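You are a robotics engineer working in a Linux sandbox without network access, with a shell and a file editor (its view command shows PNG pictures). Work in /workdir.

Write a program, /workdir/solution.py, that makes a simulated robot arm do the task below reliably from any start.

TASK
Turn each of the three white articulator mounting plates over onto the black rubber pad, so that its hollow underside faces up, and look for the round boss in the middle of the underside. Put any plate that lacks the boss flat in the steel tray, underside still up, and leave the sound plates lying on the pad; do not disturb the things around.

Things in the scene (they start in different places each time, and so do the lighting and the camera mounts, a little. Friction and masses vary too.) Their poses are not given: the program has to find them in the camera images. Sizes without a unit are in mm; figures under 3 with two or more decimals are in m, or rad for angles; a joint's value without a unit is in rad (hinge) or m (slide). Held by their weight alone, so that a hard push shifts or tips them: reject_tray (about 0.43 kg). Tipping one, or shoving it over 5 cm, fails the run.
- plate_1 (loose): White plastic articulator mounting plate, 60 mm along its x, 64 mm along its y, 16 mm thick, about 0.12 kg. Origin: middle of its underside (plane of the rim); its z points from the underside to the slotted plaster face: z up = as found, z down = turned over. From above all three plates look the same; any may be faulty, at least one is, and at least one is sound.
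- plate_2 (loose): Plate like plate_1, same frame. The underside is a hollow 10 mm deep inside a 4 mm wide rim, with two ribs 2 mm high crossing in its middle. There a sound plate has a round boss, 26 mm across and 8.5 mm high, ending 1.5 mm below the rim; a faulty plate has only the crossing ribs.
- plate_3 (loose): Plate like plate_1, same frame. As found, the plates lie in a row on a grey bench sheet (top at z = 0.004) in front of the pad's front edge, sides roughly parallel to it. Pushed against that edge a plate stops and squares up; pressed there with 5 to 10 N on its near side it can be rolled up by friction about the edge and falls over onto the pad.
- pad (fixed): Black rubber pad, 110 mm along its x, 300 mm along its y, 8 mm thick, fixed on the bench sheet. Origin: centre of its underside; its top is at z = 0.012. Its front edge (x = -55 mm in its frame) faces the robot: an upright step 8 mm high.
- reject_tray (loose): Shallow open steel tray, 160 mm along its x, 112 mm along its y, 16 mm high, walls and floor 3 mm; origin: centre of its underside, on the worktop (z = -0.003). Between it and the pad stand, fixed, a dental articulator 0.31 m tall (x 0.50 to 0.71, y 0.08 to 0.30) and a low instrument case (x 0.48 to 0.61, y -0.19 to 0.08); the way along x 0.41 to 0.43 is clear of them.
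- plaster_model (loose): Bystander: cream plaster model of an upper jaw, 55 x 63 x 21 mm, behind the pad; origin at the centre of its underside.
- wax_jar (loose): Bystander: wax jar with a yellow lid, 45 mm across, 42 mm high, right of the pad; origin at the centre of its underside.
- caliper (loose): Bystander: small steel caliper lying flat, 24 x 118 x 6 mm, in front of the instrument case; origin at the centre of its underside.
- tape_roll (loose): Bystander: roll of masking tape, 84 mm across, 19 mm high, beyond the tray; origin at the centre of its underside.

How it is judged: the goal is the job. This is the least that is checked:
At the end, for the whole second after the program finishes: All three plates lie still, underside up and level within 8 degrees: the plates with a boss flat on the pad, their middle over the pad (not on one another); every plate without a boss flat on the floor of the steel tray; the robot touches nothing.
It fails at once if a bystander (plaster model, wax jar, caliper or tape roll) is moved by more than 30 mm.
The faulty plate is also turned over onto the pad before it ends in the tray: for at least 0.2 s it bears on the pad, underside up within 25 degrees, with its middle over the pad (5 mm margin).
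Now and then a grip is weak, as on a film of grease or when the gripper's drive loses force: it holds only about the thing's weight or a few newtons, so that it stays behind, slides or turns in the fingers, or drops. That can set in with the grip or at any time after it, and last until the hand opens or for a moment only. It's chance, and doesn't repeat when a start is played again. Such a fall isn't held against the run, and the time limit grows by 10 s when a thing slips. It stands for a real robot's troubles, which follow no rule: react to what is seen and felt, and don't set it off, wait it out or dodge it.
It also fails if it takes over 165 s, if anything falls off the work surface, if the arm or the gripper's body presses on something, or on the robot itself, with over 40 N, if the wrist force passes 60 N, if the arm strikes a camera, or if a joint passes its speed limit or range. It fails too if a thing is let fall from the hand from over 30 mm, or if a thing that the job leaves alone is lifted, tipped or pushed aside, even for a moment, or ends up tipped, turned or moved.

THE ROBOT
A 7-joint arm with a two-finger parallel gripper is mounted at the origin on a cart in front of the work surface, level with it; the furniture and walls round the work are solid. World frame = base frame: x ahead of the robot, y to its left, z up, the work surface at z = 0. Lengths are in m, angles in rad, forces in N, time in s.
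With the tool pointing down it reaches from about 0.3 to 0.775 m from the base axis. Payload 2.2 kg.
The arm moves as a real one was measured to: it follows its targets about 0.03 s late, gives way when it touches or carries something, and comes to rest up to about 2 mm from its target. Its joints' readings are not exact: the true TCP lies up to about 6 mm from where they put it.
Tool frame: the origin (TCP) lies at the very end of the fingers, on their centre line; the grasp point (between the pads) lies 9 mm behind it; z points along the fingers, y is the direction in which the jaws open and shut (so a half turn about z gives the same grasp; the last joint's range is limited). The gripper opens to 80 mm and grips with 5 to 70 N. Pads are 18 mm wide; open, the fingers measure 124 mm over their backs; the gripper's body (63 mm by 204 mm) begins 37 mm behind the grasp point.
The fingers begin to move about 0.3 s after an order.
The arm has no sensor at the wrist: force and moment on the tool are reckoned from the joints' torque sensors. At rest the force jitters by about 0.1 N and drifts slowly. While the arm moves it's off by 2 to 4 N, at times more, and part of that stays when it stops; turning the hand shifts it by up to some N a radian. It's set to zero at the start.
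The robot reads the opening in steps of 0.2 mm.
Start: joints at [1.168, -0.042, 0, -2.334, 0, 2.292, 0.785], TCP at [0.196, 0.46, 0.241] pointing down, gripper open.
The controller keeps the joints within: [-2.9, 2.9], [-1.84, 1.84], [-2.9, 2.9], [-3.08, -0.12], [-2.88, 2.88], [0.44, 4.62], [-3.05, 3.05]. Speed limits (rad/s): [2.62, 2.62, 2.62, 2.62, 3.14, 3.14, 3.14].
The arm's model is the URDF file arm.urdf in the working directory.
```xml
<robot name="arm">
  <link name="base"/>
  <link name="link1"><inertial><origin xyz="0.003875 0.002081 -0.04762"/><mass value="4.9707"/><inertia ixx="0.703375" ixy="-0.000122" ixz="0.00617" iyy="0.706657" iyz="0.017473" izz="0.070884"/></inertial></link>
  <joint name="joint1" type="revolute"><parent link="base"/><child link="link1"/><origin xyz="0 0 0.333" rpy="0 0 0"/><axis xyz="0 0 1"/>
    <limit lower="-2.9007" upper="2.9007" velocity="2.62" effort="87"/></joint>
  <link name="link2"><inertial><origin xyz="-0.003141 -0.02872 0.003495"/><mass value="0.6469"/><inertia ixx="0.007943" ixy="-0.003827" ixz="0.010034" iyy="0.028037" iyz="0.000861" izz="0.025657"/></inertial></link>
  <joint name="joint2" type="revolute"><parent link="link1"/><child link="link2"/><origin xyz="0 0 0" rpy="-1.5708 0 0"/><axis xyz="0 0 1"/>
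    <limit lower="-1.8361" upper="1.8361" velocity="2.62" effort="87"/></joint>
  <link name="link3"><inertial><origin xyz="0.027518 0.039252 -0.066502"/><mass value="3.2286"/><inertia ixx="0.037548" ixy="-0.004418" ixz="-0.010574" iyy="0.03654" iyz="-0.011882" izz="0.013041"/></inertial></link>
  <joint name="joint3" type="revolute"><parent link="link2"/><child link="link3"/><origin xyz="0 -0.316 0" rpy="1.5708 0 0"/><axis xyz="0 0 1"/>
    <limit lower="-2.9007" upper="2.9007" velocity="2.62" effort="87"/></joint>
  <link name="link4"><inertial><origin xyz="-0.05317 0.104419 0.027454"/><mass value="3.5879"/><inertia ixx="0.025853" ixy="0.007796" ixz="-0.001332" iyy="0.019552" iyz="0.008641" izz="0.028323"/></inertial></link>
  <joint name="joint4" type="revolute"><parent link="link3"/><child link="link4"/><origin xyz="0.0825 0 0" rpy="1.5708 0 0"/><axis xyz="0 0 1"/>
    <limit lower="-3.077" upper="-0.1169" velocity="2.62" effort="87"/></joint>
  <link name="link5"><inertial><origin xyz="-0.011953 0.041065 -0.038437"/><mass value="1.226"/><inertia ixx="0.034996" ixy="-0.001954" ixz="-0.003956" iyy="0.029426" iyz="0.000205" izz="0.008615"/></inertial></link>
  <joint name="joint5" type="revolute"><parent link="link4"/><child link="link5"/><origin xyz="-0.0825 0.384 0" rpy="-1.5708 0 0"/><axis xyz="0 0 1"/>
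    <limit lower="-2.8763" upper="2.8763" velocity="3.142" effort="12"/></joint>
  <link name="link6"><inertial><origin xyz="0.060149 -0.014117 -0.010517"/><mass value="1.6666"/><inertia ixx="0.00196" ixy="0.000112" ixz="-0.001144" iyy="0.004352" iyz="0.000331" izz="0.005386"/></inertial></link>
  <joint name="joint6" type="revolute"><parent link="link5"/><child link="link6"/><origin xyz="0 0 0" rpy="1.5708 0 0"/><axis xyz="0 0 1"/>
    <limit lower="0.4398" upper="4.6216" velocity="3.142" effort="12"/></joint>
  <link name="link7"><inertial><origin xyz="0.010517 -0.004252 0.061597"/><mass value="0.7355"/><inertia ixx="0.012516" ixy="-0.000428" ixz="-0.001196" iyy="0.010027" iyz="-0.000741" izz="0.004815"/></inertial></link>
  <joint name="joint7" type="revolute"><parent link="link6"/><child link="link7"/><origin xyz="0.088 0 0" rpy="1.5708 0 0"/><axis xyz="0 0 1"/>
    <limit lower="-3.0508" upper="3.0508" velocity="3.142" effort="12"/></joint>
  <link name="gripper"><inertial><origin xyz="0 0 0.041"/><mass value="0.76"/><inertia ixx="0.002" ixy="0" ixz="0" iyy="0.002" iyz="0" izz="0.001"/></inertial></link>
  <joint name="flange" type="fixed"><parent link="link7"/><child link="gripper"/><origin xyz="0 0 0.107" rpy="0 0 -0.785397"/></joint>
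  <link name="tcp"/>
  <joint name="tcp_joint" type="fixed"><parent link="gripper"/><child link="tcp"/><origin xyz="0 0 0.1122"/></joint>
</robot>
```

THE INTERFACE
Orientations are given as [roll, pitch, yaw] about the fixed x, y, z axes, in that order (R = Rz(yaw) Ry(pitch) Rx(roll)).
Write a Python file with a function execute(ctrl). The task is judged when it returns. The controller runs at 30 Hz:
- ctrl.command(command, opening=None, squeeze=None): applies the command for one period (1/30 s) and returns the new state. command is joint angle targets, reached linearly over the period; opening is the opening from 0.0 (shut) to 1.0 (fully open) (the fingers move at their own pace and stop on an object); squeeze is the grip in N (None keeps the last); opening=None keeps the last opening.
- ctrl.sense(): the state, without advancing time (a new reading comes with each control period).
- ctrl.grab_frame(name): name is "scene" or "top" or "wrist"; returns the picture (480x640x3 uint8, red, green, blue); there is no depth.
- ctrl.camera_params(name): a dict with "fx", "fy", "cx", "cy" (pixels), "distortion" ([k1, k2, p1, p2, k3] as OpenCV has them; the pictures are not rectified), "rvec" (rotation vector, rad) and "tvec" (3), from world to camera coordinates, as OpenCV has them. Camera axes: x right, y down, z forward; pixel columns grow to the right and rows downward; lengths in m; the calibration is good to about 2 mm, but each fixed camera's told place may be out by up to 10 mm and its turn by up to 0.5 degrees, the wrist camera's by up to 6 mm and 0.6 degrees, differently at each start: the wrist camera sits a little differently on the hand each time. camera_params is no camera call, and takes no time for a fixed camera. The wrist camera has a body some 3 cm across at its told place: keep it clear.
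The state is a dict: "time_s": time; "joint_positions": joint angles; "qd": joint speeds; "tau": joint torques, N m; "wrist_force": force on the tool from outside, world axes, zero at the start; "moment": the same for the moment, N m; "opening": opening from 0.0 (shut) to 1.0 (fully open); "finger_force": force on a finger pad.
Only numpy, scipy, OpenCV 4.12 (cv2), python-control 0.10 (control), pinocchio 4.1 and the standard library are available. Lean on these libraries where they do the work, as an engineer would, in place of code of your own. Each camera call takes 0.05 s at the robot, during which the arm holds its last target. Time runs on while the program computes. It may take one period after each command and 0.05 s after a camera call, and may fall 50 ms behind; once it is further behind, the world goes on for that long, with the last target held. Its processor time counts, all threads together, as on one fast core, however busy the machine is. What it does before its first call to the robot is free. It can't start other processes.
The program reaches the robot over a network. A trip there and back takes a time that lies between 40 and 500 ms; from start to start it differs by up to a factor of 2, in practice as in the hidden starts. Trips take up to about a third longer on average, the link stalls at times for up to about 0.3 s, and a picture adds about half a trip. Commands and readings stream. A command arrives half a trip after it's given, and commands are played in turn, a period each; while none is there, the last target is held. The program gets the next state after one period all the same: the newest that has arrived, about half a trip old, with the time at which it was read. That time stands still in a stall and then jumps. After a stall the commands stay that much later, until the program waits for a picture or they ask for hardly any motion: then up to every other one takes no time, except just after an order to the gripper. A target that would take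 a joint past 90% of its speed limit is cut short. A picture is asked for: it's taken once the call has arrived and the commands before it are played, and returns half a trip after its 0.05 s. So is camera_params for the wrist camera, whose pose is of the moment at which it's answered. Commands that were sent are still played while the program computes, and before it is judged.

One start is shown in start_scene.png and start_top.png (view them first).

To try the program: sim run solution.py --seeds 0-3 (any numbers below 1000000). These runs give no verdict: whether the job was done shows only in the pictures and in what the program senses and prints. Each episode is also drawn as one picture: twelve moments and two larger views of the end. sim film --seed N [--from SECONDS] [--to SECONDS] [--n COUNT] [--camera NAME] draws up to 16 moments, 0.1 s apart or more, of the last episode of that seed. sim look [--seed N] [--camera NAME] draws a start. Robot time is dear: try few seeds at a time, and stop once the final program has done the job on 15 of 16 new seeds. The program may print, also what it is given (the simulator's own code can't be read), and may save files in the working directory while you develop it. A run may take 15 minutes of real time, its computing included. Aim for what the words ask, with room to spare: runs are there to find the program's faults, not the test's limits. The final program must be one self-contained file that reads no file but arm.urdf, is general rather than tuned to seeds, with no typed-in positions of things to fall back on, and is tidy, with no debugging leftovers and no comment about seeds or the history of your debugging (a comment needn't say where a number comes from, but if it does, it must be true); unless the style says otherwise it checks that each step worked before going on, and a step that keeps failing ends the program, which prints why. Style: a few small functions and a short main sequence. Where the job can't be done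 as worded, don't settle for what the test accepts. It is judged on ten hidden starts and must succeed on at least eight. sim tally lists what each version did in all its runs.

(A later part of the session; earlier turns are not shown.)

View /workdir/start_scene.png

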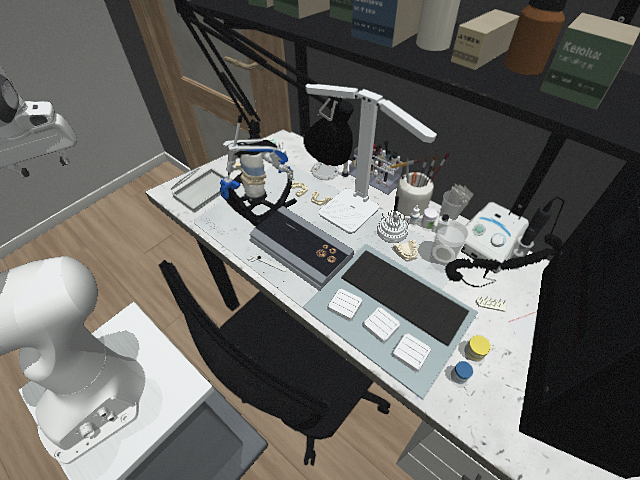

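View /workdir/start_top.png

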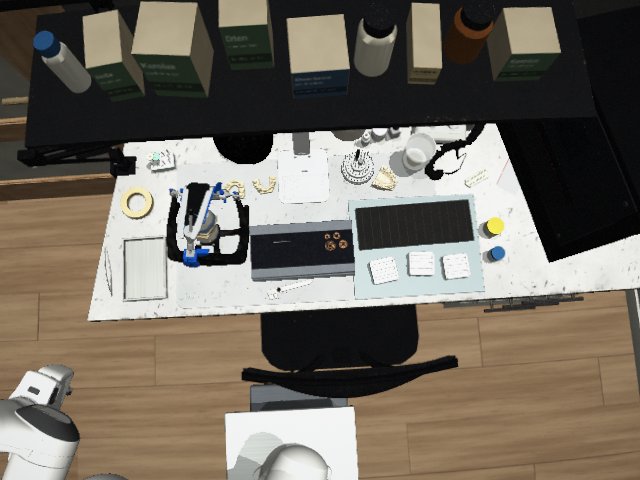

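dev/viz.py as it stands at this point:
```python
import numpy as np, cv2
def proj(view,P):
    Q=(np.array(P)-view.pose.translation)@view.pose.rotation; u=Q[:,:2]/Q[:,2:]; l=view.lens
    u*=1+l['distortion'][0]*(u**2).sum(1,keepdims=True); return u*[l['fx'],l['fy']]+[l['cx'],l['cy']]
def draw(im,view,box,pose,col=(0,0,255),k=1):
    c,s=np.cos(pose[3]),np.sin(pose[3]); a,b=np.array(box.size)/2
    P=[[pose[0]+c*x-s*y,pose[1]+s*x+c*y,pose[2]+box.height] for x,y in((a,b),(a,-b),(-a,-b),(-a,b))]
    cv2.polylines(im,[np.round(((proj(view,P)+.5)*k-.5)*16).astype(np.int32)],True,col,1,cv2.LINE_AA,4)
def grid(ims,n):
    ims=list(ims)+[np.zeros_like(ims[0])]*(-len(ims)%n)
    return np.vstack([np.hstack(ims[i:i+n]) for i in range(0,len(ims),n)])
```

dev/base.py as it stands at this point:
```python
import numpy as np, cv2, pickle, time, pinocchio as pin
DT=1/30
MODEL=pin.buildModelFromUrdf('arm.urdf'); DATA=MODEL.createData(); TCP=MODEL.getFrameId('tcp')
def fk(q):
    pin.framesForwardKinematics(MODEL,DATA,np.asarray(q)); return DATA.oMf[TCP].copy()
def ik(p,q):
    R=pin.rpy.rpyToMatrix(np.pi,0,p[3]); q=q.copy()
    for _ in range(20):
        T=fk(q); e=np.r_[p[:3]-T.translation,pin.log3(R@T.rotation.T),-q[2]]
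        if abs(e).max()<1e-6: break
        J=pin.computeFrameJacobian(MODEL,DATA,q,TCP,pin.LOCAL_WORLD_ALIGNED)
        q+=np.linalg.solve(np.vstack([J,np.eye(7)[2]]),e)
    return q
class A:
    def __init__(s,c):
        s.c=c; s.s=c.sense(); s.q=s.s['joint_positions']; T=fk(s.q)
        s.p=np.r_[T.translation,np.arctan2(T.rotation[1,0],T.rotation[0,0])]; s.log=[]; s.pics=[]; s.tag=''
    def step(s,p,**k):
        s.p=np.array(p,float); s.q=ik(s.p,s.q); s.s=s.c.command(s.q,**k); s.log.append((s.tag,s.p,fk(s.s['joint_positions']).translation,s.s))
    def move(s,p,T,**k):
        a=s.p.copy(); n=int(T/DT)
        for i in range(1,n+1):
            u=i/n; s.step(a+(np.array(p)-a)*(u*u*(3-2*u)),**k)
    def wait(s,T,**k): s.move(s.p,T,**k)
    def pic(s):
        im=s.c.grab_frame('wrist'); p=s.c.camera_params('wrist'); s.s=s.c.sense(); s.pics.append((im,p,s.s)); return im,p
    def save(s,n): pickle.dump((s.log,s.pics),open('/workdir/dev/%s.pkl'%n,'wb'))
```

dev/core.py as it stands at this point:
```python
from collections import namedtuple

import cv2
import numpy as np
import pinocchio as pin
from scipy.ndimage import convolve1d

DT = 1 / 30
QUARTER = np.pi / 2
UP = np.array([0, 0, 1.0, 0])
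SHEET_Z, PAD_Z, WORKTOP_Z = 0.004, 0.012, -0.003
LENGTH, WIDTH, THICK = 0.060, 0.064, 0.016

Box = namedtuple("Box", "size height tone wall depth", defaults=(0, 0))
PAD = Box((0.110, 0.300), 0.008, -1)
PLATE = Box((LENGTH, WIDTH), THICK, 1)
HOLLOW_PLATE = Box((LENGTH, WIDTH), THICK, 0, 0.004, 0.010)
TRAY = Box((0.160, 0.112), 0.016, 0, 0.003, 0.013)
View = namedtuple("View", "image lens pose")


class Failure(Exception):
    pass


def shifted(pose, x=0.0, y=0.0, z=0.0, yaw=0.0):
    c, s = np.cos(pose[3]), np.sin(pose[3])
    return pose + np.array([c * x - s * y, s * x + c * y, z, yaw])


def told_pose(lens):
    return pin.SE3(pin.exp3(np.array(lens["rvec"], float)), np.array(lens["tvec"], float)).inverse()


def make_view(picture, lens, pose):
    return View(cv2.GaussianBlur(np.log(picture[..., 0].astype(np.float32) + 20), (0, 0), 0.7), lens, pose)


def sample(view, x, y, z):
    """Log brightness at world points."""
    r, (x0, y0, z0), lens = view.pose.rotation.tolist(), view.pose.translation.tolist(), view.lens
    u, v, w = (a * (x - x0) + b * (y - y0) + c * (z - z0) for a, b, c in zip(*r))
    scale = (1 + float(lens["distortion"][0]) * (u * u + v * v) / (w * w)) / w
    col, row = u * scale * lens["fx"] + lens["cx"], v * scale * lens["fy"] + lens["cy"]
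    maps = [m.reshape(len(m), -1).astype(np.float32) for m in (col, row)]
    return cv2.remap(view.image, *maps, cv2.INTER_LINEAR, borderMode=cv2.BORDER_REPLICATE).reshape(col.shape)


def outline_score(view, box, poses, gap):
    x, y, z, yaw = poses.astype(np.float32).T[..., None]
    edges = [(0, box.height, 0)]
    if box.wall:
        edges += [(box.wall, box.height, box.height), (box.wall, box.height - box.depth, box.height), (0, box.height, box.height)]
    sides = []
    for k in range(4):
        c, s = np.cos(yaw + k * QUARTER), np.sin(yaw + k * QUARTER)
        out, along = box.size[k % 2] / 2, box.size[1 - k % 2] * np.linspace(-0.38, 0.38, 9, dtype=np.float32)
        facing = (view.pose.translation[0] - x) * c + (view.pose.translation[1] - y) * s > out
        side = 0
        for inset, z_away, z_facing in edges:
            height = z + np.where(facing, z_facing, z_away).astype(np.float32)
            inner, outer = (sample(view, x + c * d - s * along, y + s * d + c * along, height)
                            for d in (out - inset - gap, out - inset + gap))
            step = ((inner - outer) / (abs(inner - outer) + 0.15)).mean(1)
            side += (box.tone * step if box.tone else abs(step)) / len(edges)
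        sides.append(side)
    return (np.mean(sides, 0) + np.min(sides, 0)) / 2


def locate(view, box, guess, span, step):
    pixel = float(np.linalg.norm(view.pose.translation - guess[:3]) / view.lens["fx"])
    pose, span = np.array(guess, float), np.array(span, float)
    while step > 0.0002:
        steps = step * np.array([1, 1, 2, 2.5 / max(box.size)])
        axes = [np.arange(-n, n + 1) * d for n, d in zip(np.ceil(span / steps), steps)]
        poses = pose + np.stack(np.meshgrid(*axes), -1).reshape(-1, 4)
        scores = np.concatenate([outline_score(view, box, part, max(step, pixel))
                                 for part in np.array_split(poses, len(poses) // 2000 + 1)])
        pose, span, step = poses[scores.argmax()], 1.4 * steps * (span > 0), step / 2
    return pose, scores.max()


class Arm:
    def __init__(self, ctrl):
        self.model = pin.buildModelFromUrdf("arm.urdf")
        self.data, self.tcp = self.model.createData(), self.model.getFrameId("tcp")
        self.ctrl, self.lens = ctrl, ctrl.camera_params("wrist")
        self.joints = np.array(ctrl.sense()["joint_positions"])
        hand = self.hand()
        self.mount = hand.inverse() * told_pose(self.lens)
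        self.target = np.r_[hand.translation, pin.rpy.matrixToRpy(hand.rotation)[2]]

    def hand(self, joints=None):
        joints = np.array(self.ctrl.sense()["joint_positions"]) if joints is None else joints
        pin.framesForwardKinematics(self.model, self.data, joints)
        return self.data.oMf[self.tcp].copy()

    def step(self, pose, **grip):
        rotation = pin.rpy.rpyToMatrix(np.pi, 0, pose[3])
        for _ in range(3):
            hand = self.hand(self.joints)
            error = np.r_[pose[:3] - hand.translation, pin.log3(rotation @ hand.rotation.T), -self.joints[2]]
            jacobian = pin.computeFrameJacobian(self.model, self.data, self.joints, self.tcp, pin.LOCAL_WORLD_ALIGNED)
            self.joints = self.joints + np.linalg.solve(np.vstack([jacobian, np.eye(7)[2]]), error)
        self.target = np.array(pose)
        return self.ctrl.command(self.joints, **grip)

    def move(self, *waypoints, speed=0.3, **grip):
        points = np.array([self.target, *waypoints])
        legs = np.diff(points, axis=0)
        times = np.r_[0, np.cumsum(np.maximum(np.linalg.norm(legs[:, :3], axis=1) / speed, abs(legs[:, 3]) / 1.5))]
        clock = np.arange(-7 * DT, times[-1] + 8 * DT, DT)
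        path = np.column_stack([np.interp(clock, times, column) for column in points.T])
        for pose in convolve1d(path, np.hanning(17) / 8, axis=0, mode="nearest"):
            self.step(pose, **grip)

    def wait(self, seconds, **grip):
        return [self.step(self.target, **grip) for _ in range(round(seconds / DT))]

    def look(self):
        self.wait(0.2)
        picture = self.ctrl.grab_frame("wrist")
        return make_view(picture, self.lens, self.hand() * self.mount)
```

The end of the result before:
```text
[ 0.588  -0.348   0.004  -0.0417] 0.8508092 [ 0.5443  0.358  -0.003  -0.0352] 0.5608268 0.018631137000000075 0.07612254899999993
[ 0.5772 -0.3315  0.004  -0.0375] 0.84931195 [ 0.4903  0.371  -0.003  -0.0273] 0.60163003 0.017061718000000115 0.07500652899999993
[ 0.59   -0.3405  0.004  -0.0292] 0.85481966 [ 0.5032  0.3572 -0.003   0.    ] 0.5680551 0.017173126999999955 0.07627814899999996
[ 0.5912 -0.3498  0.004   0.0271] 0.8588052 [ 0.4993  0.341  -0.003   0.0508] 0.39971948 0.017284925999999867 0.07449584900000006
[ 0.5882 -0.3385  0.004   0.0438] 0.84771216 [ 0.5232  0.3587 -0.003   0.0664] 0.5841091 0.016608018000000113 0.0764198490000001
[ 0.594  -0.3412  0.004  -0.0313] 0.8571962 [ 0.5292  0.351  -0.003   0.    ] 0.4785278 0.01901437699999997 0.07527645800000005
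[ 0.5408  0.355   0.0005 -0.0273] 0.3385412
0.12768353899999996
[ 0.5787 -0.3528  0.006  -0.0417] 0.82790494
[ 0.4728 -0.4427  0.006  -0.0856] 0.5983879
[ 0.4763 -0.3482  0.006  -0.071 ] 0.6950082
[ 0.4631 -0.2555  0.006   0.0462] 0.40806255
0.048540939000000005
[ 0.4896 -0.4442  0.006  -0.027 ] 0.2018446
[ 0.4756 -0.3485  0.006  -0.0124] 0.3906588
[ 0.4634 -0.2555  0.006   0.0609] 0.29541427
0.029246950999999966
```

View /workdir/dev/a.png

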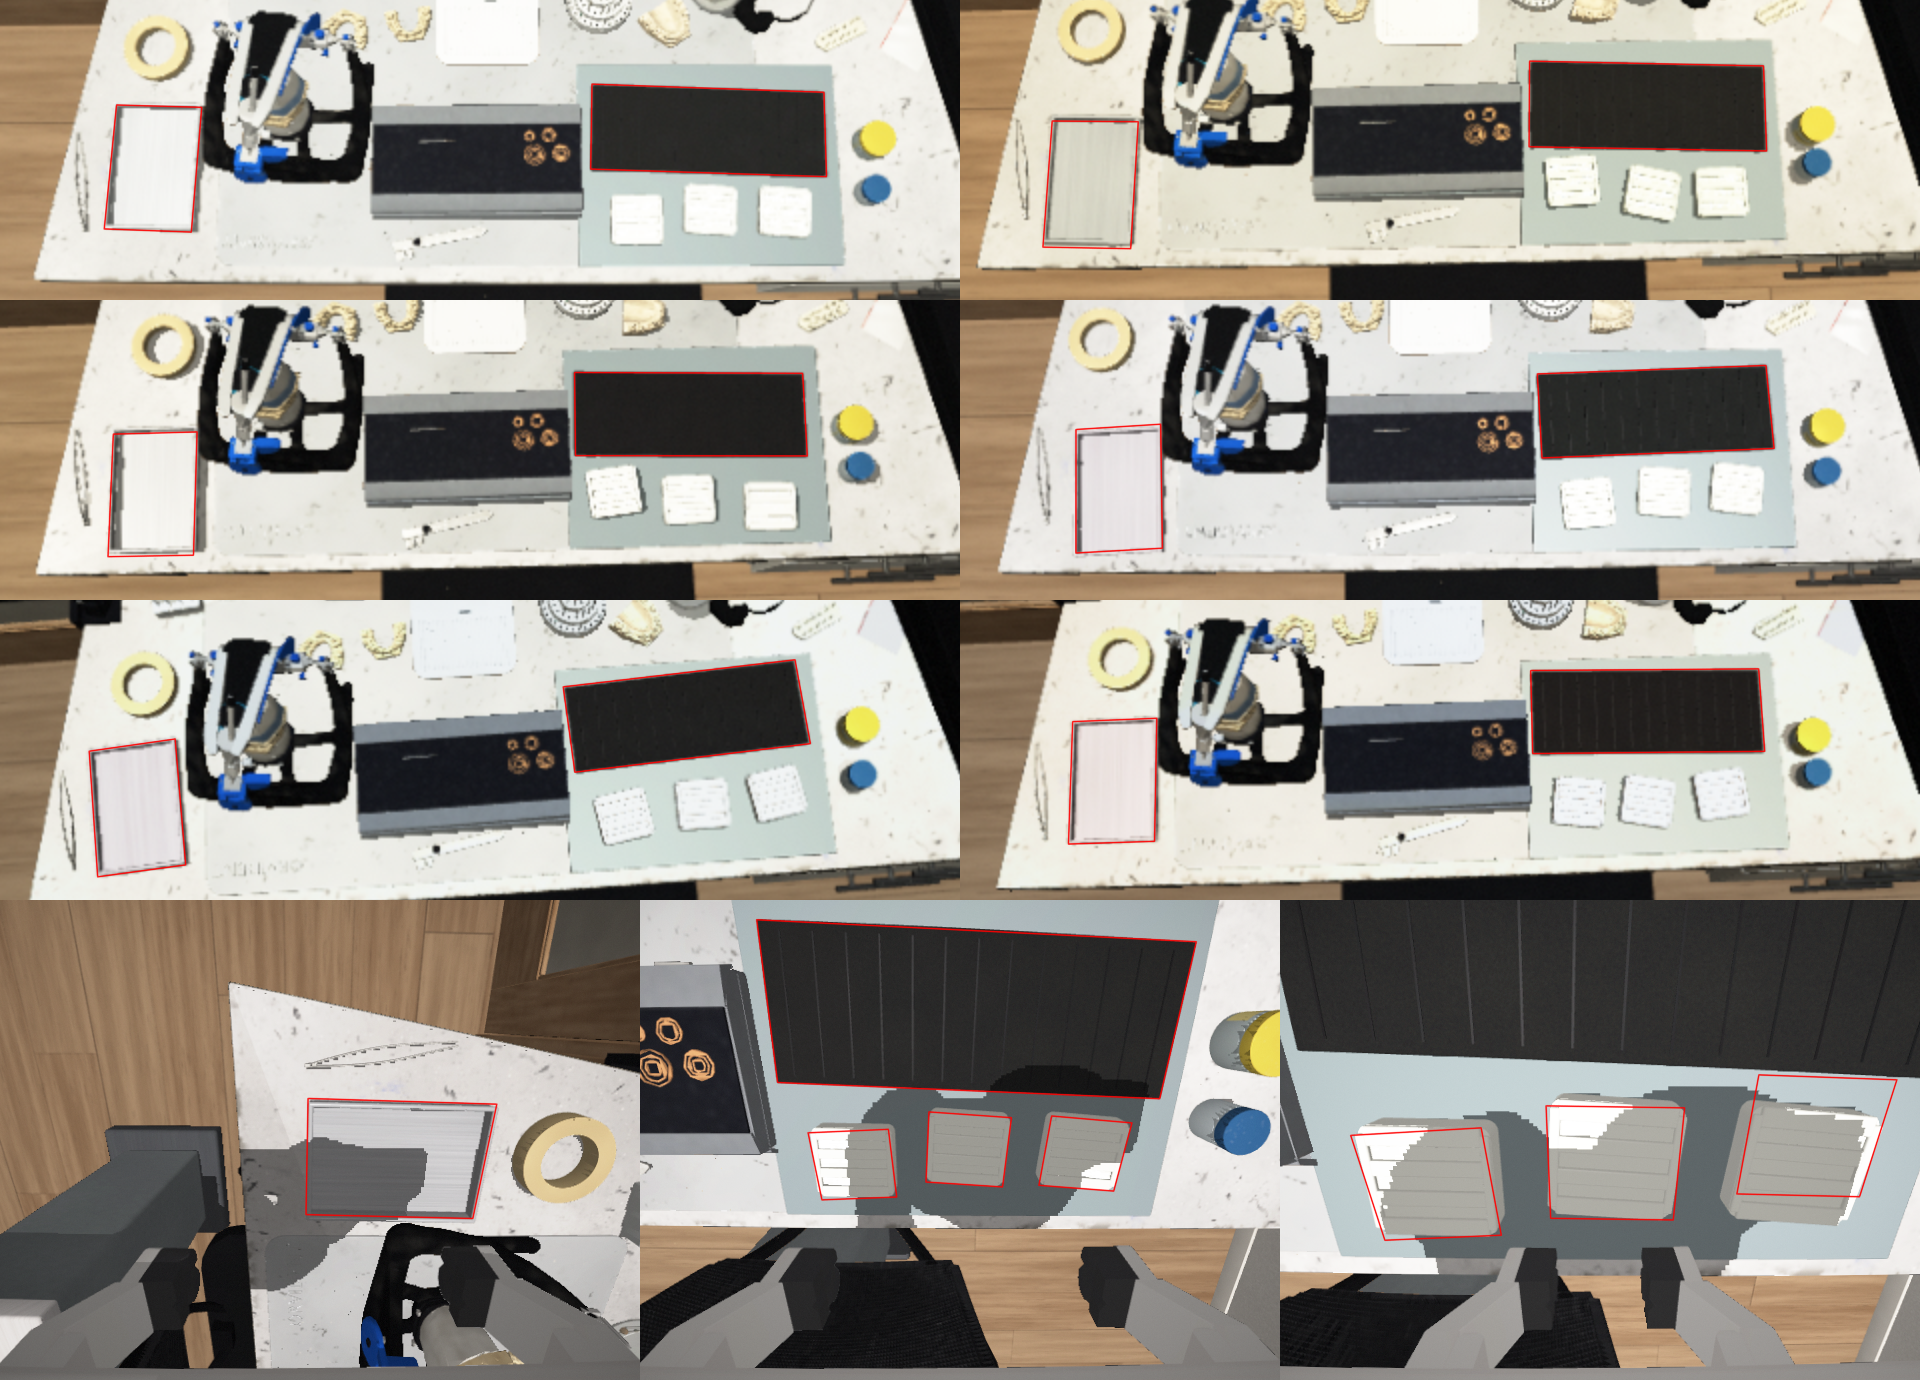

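```bash
cd /workdir; cat > dev/t2.py <<'E'
import sys; sys.path.insert(0,'dev')
from core import *; from viz import *; import pickle,glob,time
np.set_printoptions(precision=4,suppress=True,linewidth=200)
log,pics=pickle.load(open('dev/e1.pkl','rb')); w=[]
pad=np.array([ 0.5787,-0.3528,0.004,-0.0417])
for i in (2,3,4):
    im,l,s=pics[i]; v=make_view(im,l,told_pose(l)); im=cv2.resize(im[...,::-1],None,fx=3,fy=3,interpolation=cv2.INTER_CUBIC)
    print(locate(v,PAD,pad,[.025,.025,.008,.06],.004))
    for y in(-.095,0,.095):
        p,s=locate(v,PLATE,shifted(pad,-.11,y),[.035,.035,0.01,.35],.003); draw(im,v,PLATE,p,k=3); print(p,s)
    w.append(im[550:1100])
cv2.imwrite('dev/a.png',np.vstack([w[0],w[2]]))
E
python3 dev/t2.py
```

View /workdir/dev/a.png

```text
(array([ 0.5787, -0.3526,  0.006 , -0.0417]), np.float32(0.82774985))
[ 0.4727 -0.4424  0.0063 -0.0856] 0.6000947
[ 0.4763 -0.3482  0.0063 -0.071 ] 0.69678265
[ 0.4608 -0.2529  0.0002  0.0462] 0.44677246
(array([ 0.5825, -0.3701,  0.0025, -0.0334]), np.float32(0.5345293))
[ 0.4761 -0.4458  0.0033 -0.1149] 0.2478149
[ 0.48   -0.3508  0.0063 -0.071 ] 0.6912459
[ 0.4675 -0.257   0.0018 -0.0271] 0.6237183
(array([ 0.5787, -0.3466, -0.0005, -0.0396]), np.float32(0.15700544))
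[ 0.4896 -0.4446  0.0055 -0.0271] 0.20286772
[ 0.4748 -0.3486  0.004  -0.0124] 0.4155807
[ 0.4574 -0.2462 -0.005  -0.0271] 0.34318453
```

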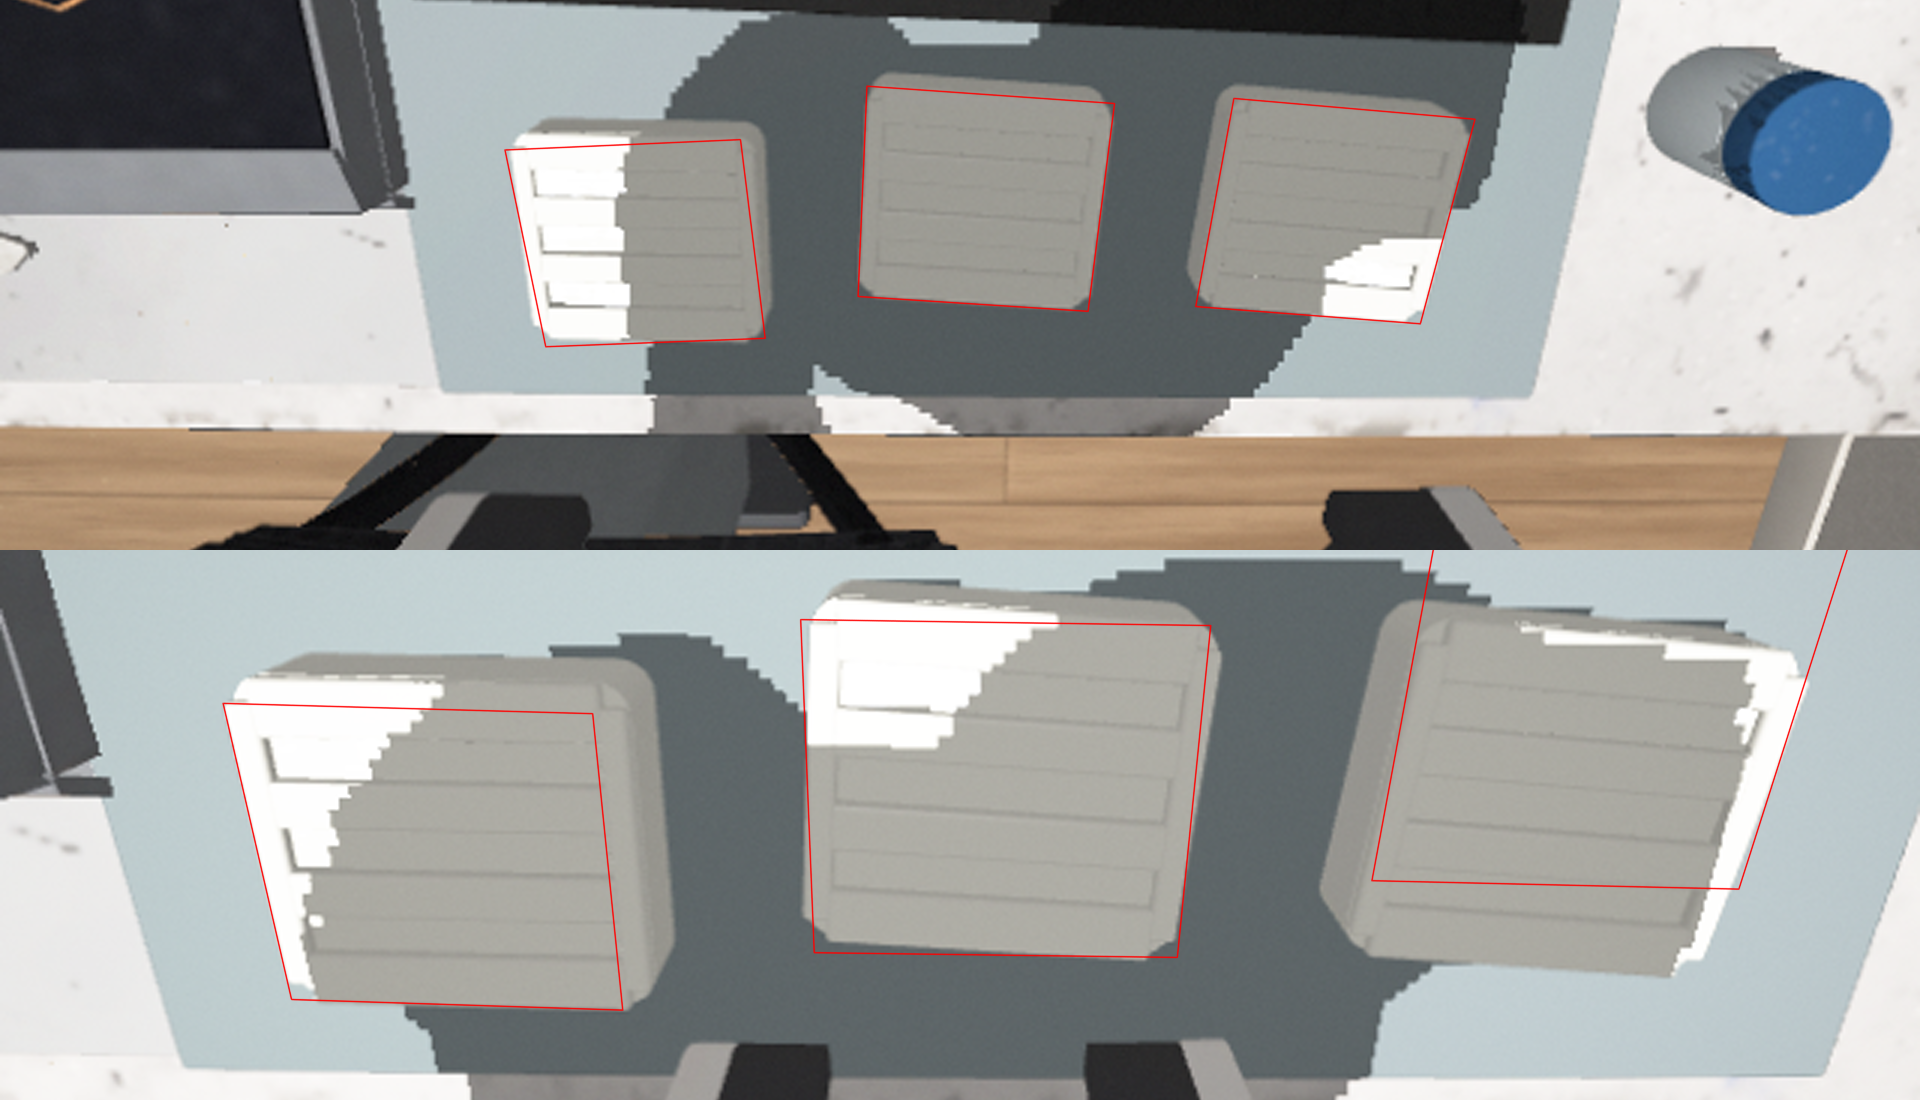

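```bash
cd /workdir; python3 - <<'E'
s=open('dev/core.py').read()
s=s.replace('''PAD = Box((0.110, 0.300), 0.008, -1)
PLATE = Box((LENGTH, WIDTH), THICK, 1)
HOLLOW_PLATE = Box((LENGTH, WIDTH), THICK, 0, 0.004, 0.010)
TRAY = Box((0.160, 0.112), 0.016, 0, 0.003, 0.013)''','''BRIGHT, WARM = np.ones(3) / 3, np.array([4.0, -2, -2])
PAD = Box((0.110, 0.300), 0.008, -BRIGHT)
PLATE_ON_SHEET = Box((LENGTH, WIDTH), THICK, WARM)
PLATE_ON_PAD = Box((LENGTH, WIDTH), THICK, BRIGHT)
HOLLOW_PLATE = Box((LENGTH, WIDTH), THICK, BRIGHT, 0.004, 0.010)
TRAY = Box((0.160, 0.112), 0.016, BRIGHT, 0.003, 0.013)''')
s=s.replace('picture[..., 0].astype','picture.astype').replace('(box.tone * step if box.tone else abs(step))','(abs(step) if box.wall else step)')
s=s.replace('''    pixel = float(''','''    view = view._replace(image=view.image @ box.tone.astype(np.float32))
    pixel = float(''')
open('dev/core.py','w').write(s)
E
sed -i 's/PLATE,/PLATE_ON_SHEET,/g' dev/t2.py; python3 dev/t2.py
cat > dev/rec.py <<'E'


import pickle as _pk, traceback as _tb, sys as _sys
_execute=execute
class _Rec:
    def __init__(s,c): s.c=c; s.log=[]; s.views=[]
    def __getattr__(s,n): return getattr(s.c,n)
    def command(s,q,**k):
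        r=s.c.command(q,**k); f=_sys._getframe(1); t=[]
        while f and f.f_code.co_name!='execute': t.append(f.f_code.co_name); f=f.f_back
        s.log.append(('/'.join(t[::-1][:-1]),np.array(q),r)); return r
def execute(ctrl):
    global make_view, print
    import builtins
    r=_Rec(ctrl); mv=make_view
    def print(*a): builtins.print('%.1f'%ctrl.sense()['time_s'],*a)
    def make_view(p,l,pose):
        r.views.append((p,l,pose.homogeneous,ctrl.sense()['time_s'],_sys._getframe(2).f_code.co_name)); return mv(p,l,pose)
    np.set_printoptions(precision=4,suppress=True,linewidth=200)
    try: _execute(r)
    except Exception: print(_tb.format_exc())
    finally:
        make_view=mv
        n='%d'%(ctrl.camera_params('top')['cx']*1000%10000); print('end, log',n)
        _pk.dump((r.log,r.views),open('/workdir/dev/run_%s.pkl'%n,'wb'))
E
cat > dev/m2.py <<'E'

def touch(arm,direction,reach,force=4):
    start=arm.target
    base=np.mean([s['wrist_force'] for s in arm.wait(.5)[-3:]],0)
    for d in np.arange(0,reach,.007*DT):
        s=arm.step(start+d*direction)
        if (base-s['wrist_force'])@direction[:3]>force: return np.r_[arm.hand().translation,start[3]]
    raise Failure('no touch')
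def execute(ctrl):
    arm=Arm(ctrl); l=ctrl.camera_params('top'); top=make_view(ctrl.grab_frame('top'),l,told_pose(l))
    pad,s=locate(top,PAD,np.array([.58,-.4,SHEET_Z,0]),[.12,.12,0,.25],.008)
    arm.move([.36,.3,.22,QUARTER],[.36,-.1,.22,QUARTER],shifted(pad,-.03,0,.21,QUARTER),speed=.4)
    a,s=locate(arm.look(),PAD,pad,[.025,.025,.01,.03],.004); print(a,s)
    arm.move(shifted(pad,-.08,0,.21)); v=arm.look()
    b,s=locate(v,PAD,pad,[.025,.025,.01,.03],.004); print(b,s)
    e=complex(*(a-b)[:2])/(1j-1); e=np.array([e.real,e.imag,0,0]); print('cam err',e)
    plates=[locate(v,PLATE_ON_SHEET,shifted(b,-.11,y),[.035,.035,0,.35],.003) for y in(-.095,0,.095)]; print(plates)
    pad=b-e; pad[2]=SHEET_Z
    arm.move(shifted(pad,-.03,0,.017),opening=.25)
    pad[2]=touch(arm,-UP,.03)[2]-.008; print(pad)
    arm.move(arm.target+.03*UP)
    for (p,_),pre in zip(plates,(.004,.006,.005)):
        p=p-e; p[2:]=pad[2:]; gap=-.055-.03-(p-pad)[:2]@[np.cos(pad[3]),np.sin(pad[3])]; h=.006
        arm.move(shifted(p,-.052,0,.04),shifted(p,-.052,0,.03)); arm.move(shifted(p,-.052,0,h),speed=.1)
        arm.move(shifted(p,-.039+gap-.005,0,h),speed=.05)
        c=touch(arm,shifted(p,1)-p,.03); print('contact',c,c-shifted(p,-.039+gap,0,h))
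        def pt(th,pre):
            z=complex(-.06+pre,h-.008)*np.exp(-1j*th); return shifted(c,z.real+.06,0,z.imag+.008-h)
        arm.move(pt(0,pre)); arm.wait(.7)
        e0=pt(QUARTER,pre)
        arm.move(*[pt(t,pre) for t in np.linspace(0,QUARTER,20)],shifted(e0,.012,0,.002),shifted(e0,.024,0,.003),shifted(e0,.036,0,.008),speed=.03)
        arm.move(shifted(pad,-.08,0,.17)); arm.look()
    arm.move(shifted(pad,-.08,0,.10)); arm.look()
    arm.move(shifted(pad,-.02,0,.12)); arm.look()
    arm.move(shifted(pad,-.017,0,.08,QUARTER),opening=1); arm.look()
E
cat dev/core.py dev/m2.py dev/rec.py > dev/e2.py; sim run dev/e2.py --seeds 1-1
```

```text
(array([ 0.5787, -0.3526,  0.006 , -0.0417]), np.float32(0.835483))
[ 0.4727 -0.4424  0.0063 -0.0856] 0.65052176
[ 0.4767 -0.3482  0.007  -0.071 ] 0.65982205
[ 0.466  -0.2563  0.0093 -0.0124] 0.611153
(array([ 0.5825, -0.3701,  0.003 , -0.0375]), np.float32(0.50568616))
[ 0.4768 -0.4443  0.0085 -0.0856] 0.6351365
[ 0.4804 -0.3505  0.0077 -0.071 ] 0.6417774
[ 0.469  -0.2582  0.0077 -0.0124] 0.6143844
(array([ 0.5787, -0.3466, -0.0005, -0.0396]), np.float32(0.1560002))
[ 0.4731 -0.4435  0.0055 -0.0856] 0.6204067
[ 0.477 -0.349  0.007 -0.071] 0.6508458
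[ 0.466  -0.2563  0.0078 -0.0271] 0.6217884
seed 1: ran (56.35 s, 0.05 s of it while the program computed)
  peaks (forces smoothed over 0.04 s; joint_speed as a share of its limit): {'wrist_N': 11.25, 'joint_speed': 0.52}
  printed:
    4.4 [ 0.578  -0.3533  0.0065 -0.0458] 0.8120799
    6.8 [ 0.5805 -0.3465  0.005  -0.0438] 0.8267026
    6.8 cam err [-0.0021  0.0046  0.      0.    ]
    6.8 [(array([ 0.4665, -0.4317,  0.005 ,  0.0148]), np.float32(0.36504295)), (array([ 0.4684, -0.3428,  0.005 , -0.2195]), np.float32(0.5360135)), (array([ 0.486 , -0.2434,  0.005 ,  0.0588]), np.float32(0.5689374))]
    10.1 [ 0.5826 -0.3511  0.0053 -0.0438]
    15.9 contact [ 0.4558 -0.4352  0.0114 -0.0438] [0.001  0.0005 0.0001 0.    ]
    29.1 contact [ 0.4598 -0.3467  0.0116 -0.0438] [0.0011 0.0003 0.0003 0.    ]
    41.7 contact [ 0.464  -0.2469  0.0116 -0.0438] [0.0009 0.0001 0.0003 0.    ]
    54.9 end, log 6617
seed 1 drawn, picture: /workdir/pics/film_8_1.png
1 run
```

```bash
cd /workdir; cat > dev/show.py <<'E'
import sys; sys.path.insert(0,'dev')
from base import *; from viz import *
np.set_printoptions(precision=1,suppress=True,linewidth=200)
log,views=pickle.load(open('dev/run_%s.pkl'%sys.argv[1],'rb'))
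if len(sys.argv)>2:
  for t,q,s in log[::int(sys.argv[4]) if len(sys.argv)>4 else 5]:
    if float(sys.argv[2])<s['time_s']<float(sys.argv[3]): print('%.2f'%s['time_s'],fk(q).translation*1e3,fk(s['joint_positions']).translation*1e3,s['wrist_force'],'%.1f %.1f'%(s['opening']*80,s['finger_force']),t)
o=[]
for v in views[1:]:
    im=v[0][...,::-1].copy(); cv2.putText(im,'%.1f %s'%(v[3],v[4]),(5,20),0,.7,(0,0,255),2); o.append(im)
g=grid(o,3 if len(o)<10 else 4); cv2.imwrite('dev/a.png',cv2.resize(g,None,fx=1920/g.shape[1],fy=1920/g.shape[1],interpolation=cv2.INTER_AREA))
E
python3 dev/show.py 6617 13 23
```

View /workdir/dev/a.png

```text
13.08 [ 426.6 -434.5   11.3] [ 416.8 -433.5   10.7] [-3.2  0.6  0.7] 20.1 0.0 move
13.25 [ 434.9 -434.9   11.3] [ 417.  -433.6   10.9] [-3.1  1.1  0.7] 20.1 0.0 move
13.42 [ 443.1 -435.2   11.3] [ 421.7 -433.9   11.8] [-4.8  0.4  1.1] 20.1 0.0 move
13.58 [ 448.6 -435.5   11.3] [ 430.9 -433.7   11.4] [-5.8  0.9  0.5] 20.1 0.8 move
13.72 [ 449.8 -435.5   11.3] [ 437.4 -434.2   11.4] [-5.7  2.3 -1.6] 20.1 0.2 move
13.92 [ 449.8 -435.5   11.3] [ 446.2 -434.6   11.4] [-5.9  1.8 -1.8] 20.1 0.2 touch/wait
14.07 [ 449.8 -435.5   11.3] [ 449.1 -434.8   11.4] [-5.4  1.9  0.1] 20.1 0.2 touch/wait
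14.25 [ 449.8 -435.5   11.3] [ 449.2 -434.8   11.3] [-5.3  1.6  0.2] 20.1 0.2 touch/wait
14.41 [ 450.5 -435.6   11.3] [ 449.2 -434.8   11.4] [-5.6  1.7  0.1] 20.1 0.2 touch
14.56 [ 451.7 -435.6   11.3] [ 449.2 -434.8   11.4] [-5.5  1.7  0. ] 20.1 0.2 touch
14.75 [ 452.8 -435.7   11.3] [ 449.2 -434.8   11.4] [-5.6  1.9 -0.1] 20.1 0.2 touch
14.89 [ 454.  -435.7   11.3] [ 449.8 -435.    11.4] [-6.   2.4 -0.3] 20.1 0.2 touch
15.08 [ 455.2 -435.8   11.3] [ 451.3 -435.1   11.4] [-6.   0.8 -0.1] 20.1 0.2 touch
15.24 [ 456.3 -435.8   11.3] [ 452.4 -435.1   11.4] [-5.9  0.8 -0.5] 20.1 0.2 touch
15.42 [ 457.5 -435.9   11.3] [ 453.6 -435.2   11.4] [-5.6  0.6 -0.2] 20.1 0.2 touch
15.58 [ 458.7 -435.9   11.3] [ 454.8 -435.3   11.4] [-5.9  0.1 -0.8] 20.1 0.2 touch
15.75 [ 459.8 -436.    11.3] [ 455.8 -435.2   11.4] [-7.7  0.7  0.3] 20.1 0.8 touch
15.92 [ 461.  -436.    11.3] [ 455.8 -435.2   11.4] [-9.8  1.6  0.1] 20.1 1.7 touch
16.08 [ 460.9 -435.9   11.3] [ 455.9 -435.2   11.4] [-11.9   1.4   1.3] 20.1 2.6 move
16.25 [ 460.2 -435.6   11.4] [ 456.  -435.2   11.5] [-14.    1.8   2.2] 20.1 3.6 move
16.42 [ 459.8 -435.4   11.4] [ 456.  -435.2   11.5] [-14.5   1.9   2.3] 20.1 3.9 move
16.58 [ 459.8 -435.4   11.4] [ 456.  -435.2   11.5] [-14.4   2.1   2.4] 20.1 3.8 wait
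16.75 [ 459.8 -435.4   11.4] [ 456.  -435.2   11.5] [-14.    1.9   2.2] 20.1 3.5 wait
16.92 [ 459.8 -435.4   11.4] [ 456.  -435.2   11.5] [-13.8   1.7   2.1] 20.1 3.5 wait
17.08 [ 459.8 -435.4   11.4] [ 456.  -435.2   11.5] [-13.9   1.7   2.1] 20.1 3.5 wait
17.24 [ 459.8 -435.4   11.4] [ 456.  -435.2   11.5] [-13.9   1.8   2.1] 20.1 3.5 move
17.42 [ 459.8 -435.4   12.6] [ 456.  -435.2   11.5] [-13.9   1.8   2.1] 20.1 3.5 move
17.56 [ 460.  -435.4   16.4] [ 456.  -435.2   11.5] [-13.9   1.8   2.1] 20.1 3.5 move
17.75 [ 460.5 -435.4   21.4] [ 456.  -435.2   11.5] [-13.9   1.8   2.2] 20.1 3.5 move
17.91 [ 461.4 -435.5   26.3] [ 456.1 -435.3   11.9] [-13.4   1.9  -0.5] 20.1 3.3 move
18.07 [ 462.8 -435.5   31.1] [ 456.7 -435.4   16.5] [-12.    2.5  -1.4] 20.1 3.2 move
18.25 [ 464.5 -435.6   35.7] [ 457.7 -435.5   22.7] [-9.2  0.9 -0.5] 20.1 3.0 move
18.41 [ 466.7 -435.7   40.2] [ 458.7 -435.5   27. ] [-10.    1.4  -0.2] 20.1 3.0 move
18.58 [ 469.3 -435.8   44.5] [ 460.4 -435.5   32.5] [-9.1  1.3 -1.5] 20.1 2.6 move
18.75 [ 472.3 -436.    48.5] [ 462.4 -435.6   37.3] [-8.2  0.5 -0.6] 20.1 2.8 move
18.91 [ 475.6 -436.1   52.2] [ 464.7 -435.7   41.7] [-9.1 -0.1  0.8] 20.1 2.9 move
19.07 [ 479.2 -436.3   55.7] [ 467.7 -435.9   46.3] [-9.5 -0.2  1.2] 20.1 3.1 move
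19.25 [ 483.1 -436.4   58.8] [ 471.1 -436.    50.7] [-9.3  1.3  3. ] 20.1 3.2 move
19.41 [ 487.3 -436.6   61.5] [ 474.6 -436.2   54.5] [-8.3  0.8  2.3] 20.1 3.4 move
19.58 [ 491.7 -436.8   63.9] [ 478.9 -436.4   58.4] [-9.1  0.6  3.5] 20.1 3.3 move
19.74 [ 496.3 -437.    65.8] [ 483.1 -436.4   61.9] [-8.9  0.1  2. ] 20.1 2.4 move
19.91 [ 501.  -437.2   67.3] [ 487.6 -436.5   64.7] [-7.3  0.8  3.2] 20.1 2.6 move
20.07 [ 505.9 -437.4   68.4] [ 492.4 -436.8   67.1] [-8.3  0.3  3.2] 20.1 2.7 move
20.23 [ 510.8 -437.6   69.2] [ 497.2 -436.9   69.1] [-8.   1.   3.7] 20.1 2.8 move
20.42 [ 515.8 -437.9   69.8] [ 502.8 -437.2   70.8] [-6.   1.9  3.6] 20.1 2.9 move
20.58 [ 520.7 -438.1   70.6] [ 508.  -437.4   72. ] [-4.6  0.1  6.6] 20.1 3.1 move
20.75 [ 525.6 -438.3   71.3] [ 513.3 -437.6   72.9] [-7.   0.1  8.2] 20.1 3.4 move
20.91 [ 530.6 -438.5   71.8] [ 517.6 -437.8   73.6] [-7.1  1.2  5.8] 20.1 3.4 move
21.07 [ 535.5 -438.7   72.3] [ 522.8 -438.    74.4] [-5.4 -0.6  6.7] 20.1 3.2 move
21.25 [ 540.3 -438.9   73.6] [ 528.3 -438.3   74.8] [-4.6  0.9  4.7] 20.1 2.9 move
21.42 [ 544.9 -439.1   75.4] [ 533.4 -438.5   74.8] [-4.6  1.2  5.5] 20.1 2.4 move
21.58 [ 548.6 -439.3   76.9] [ 538.2 -438.7   74.6] [-3.1  1.   3.4] 20.1 1.3 move
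21.74 [ 549.7 -439.4   77.4] [ 542.  -438.7   74.4] [-5.3  1.2  0.2] 20.1 0.0 move
21.91 [ 549.7 -439.3   77.4] [ 546.3 -438.7   75.9] [-5.6  1.  -0. ] 20.1 0.0 move
22.08 [ 547.3 -434.6   82.5] [ 548.9 -438.8   77.3] [-4.8  0.5 -1.2] 20.1 0.0 move
22.24 [ 536.2 -413.   105.6] [ 549.  -438.9   77. ] [-4.9  0.3 -1.1] 20.1 0.0 move
22.41 [ 520.  -381.4  139.2] [ 549.1 -438.8   77.2] [-4.8 -0.1 -1.4] 20.1 0.0 move
22.57 [ 507.  -356.   166.4] [ 544.6 -428.9   87.7] [-2.6  0.1 -2.8] 20.1 0.0 move
22.75 [ 502.8 -347.9  175. ] [ 530.2 -396.6  125.8] [-1.3 -0.3 -1.1] 20.1 0.0 move
22.91 [ 502.7 -347.6  175.3] [ 514.2 -365.8  158.1] [-2.9  1.  -0.7] 20.1 0.0 look/wait
```

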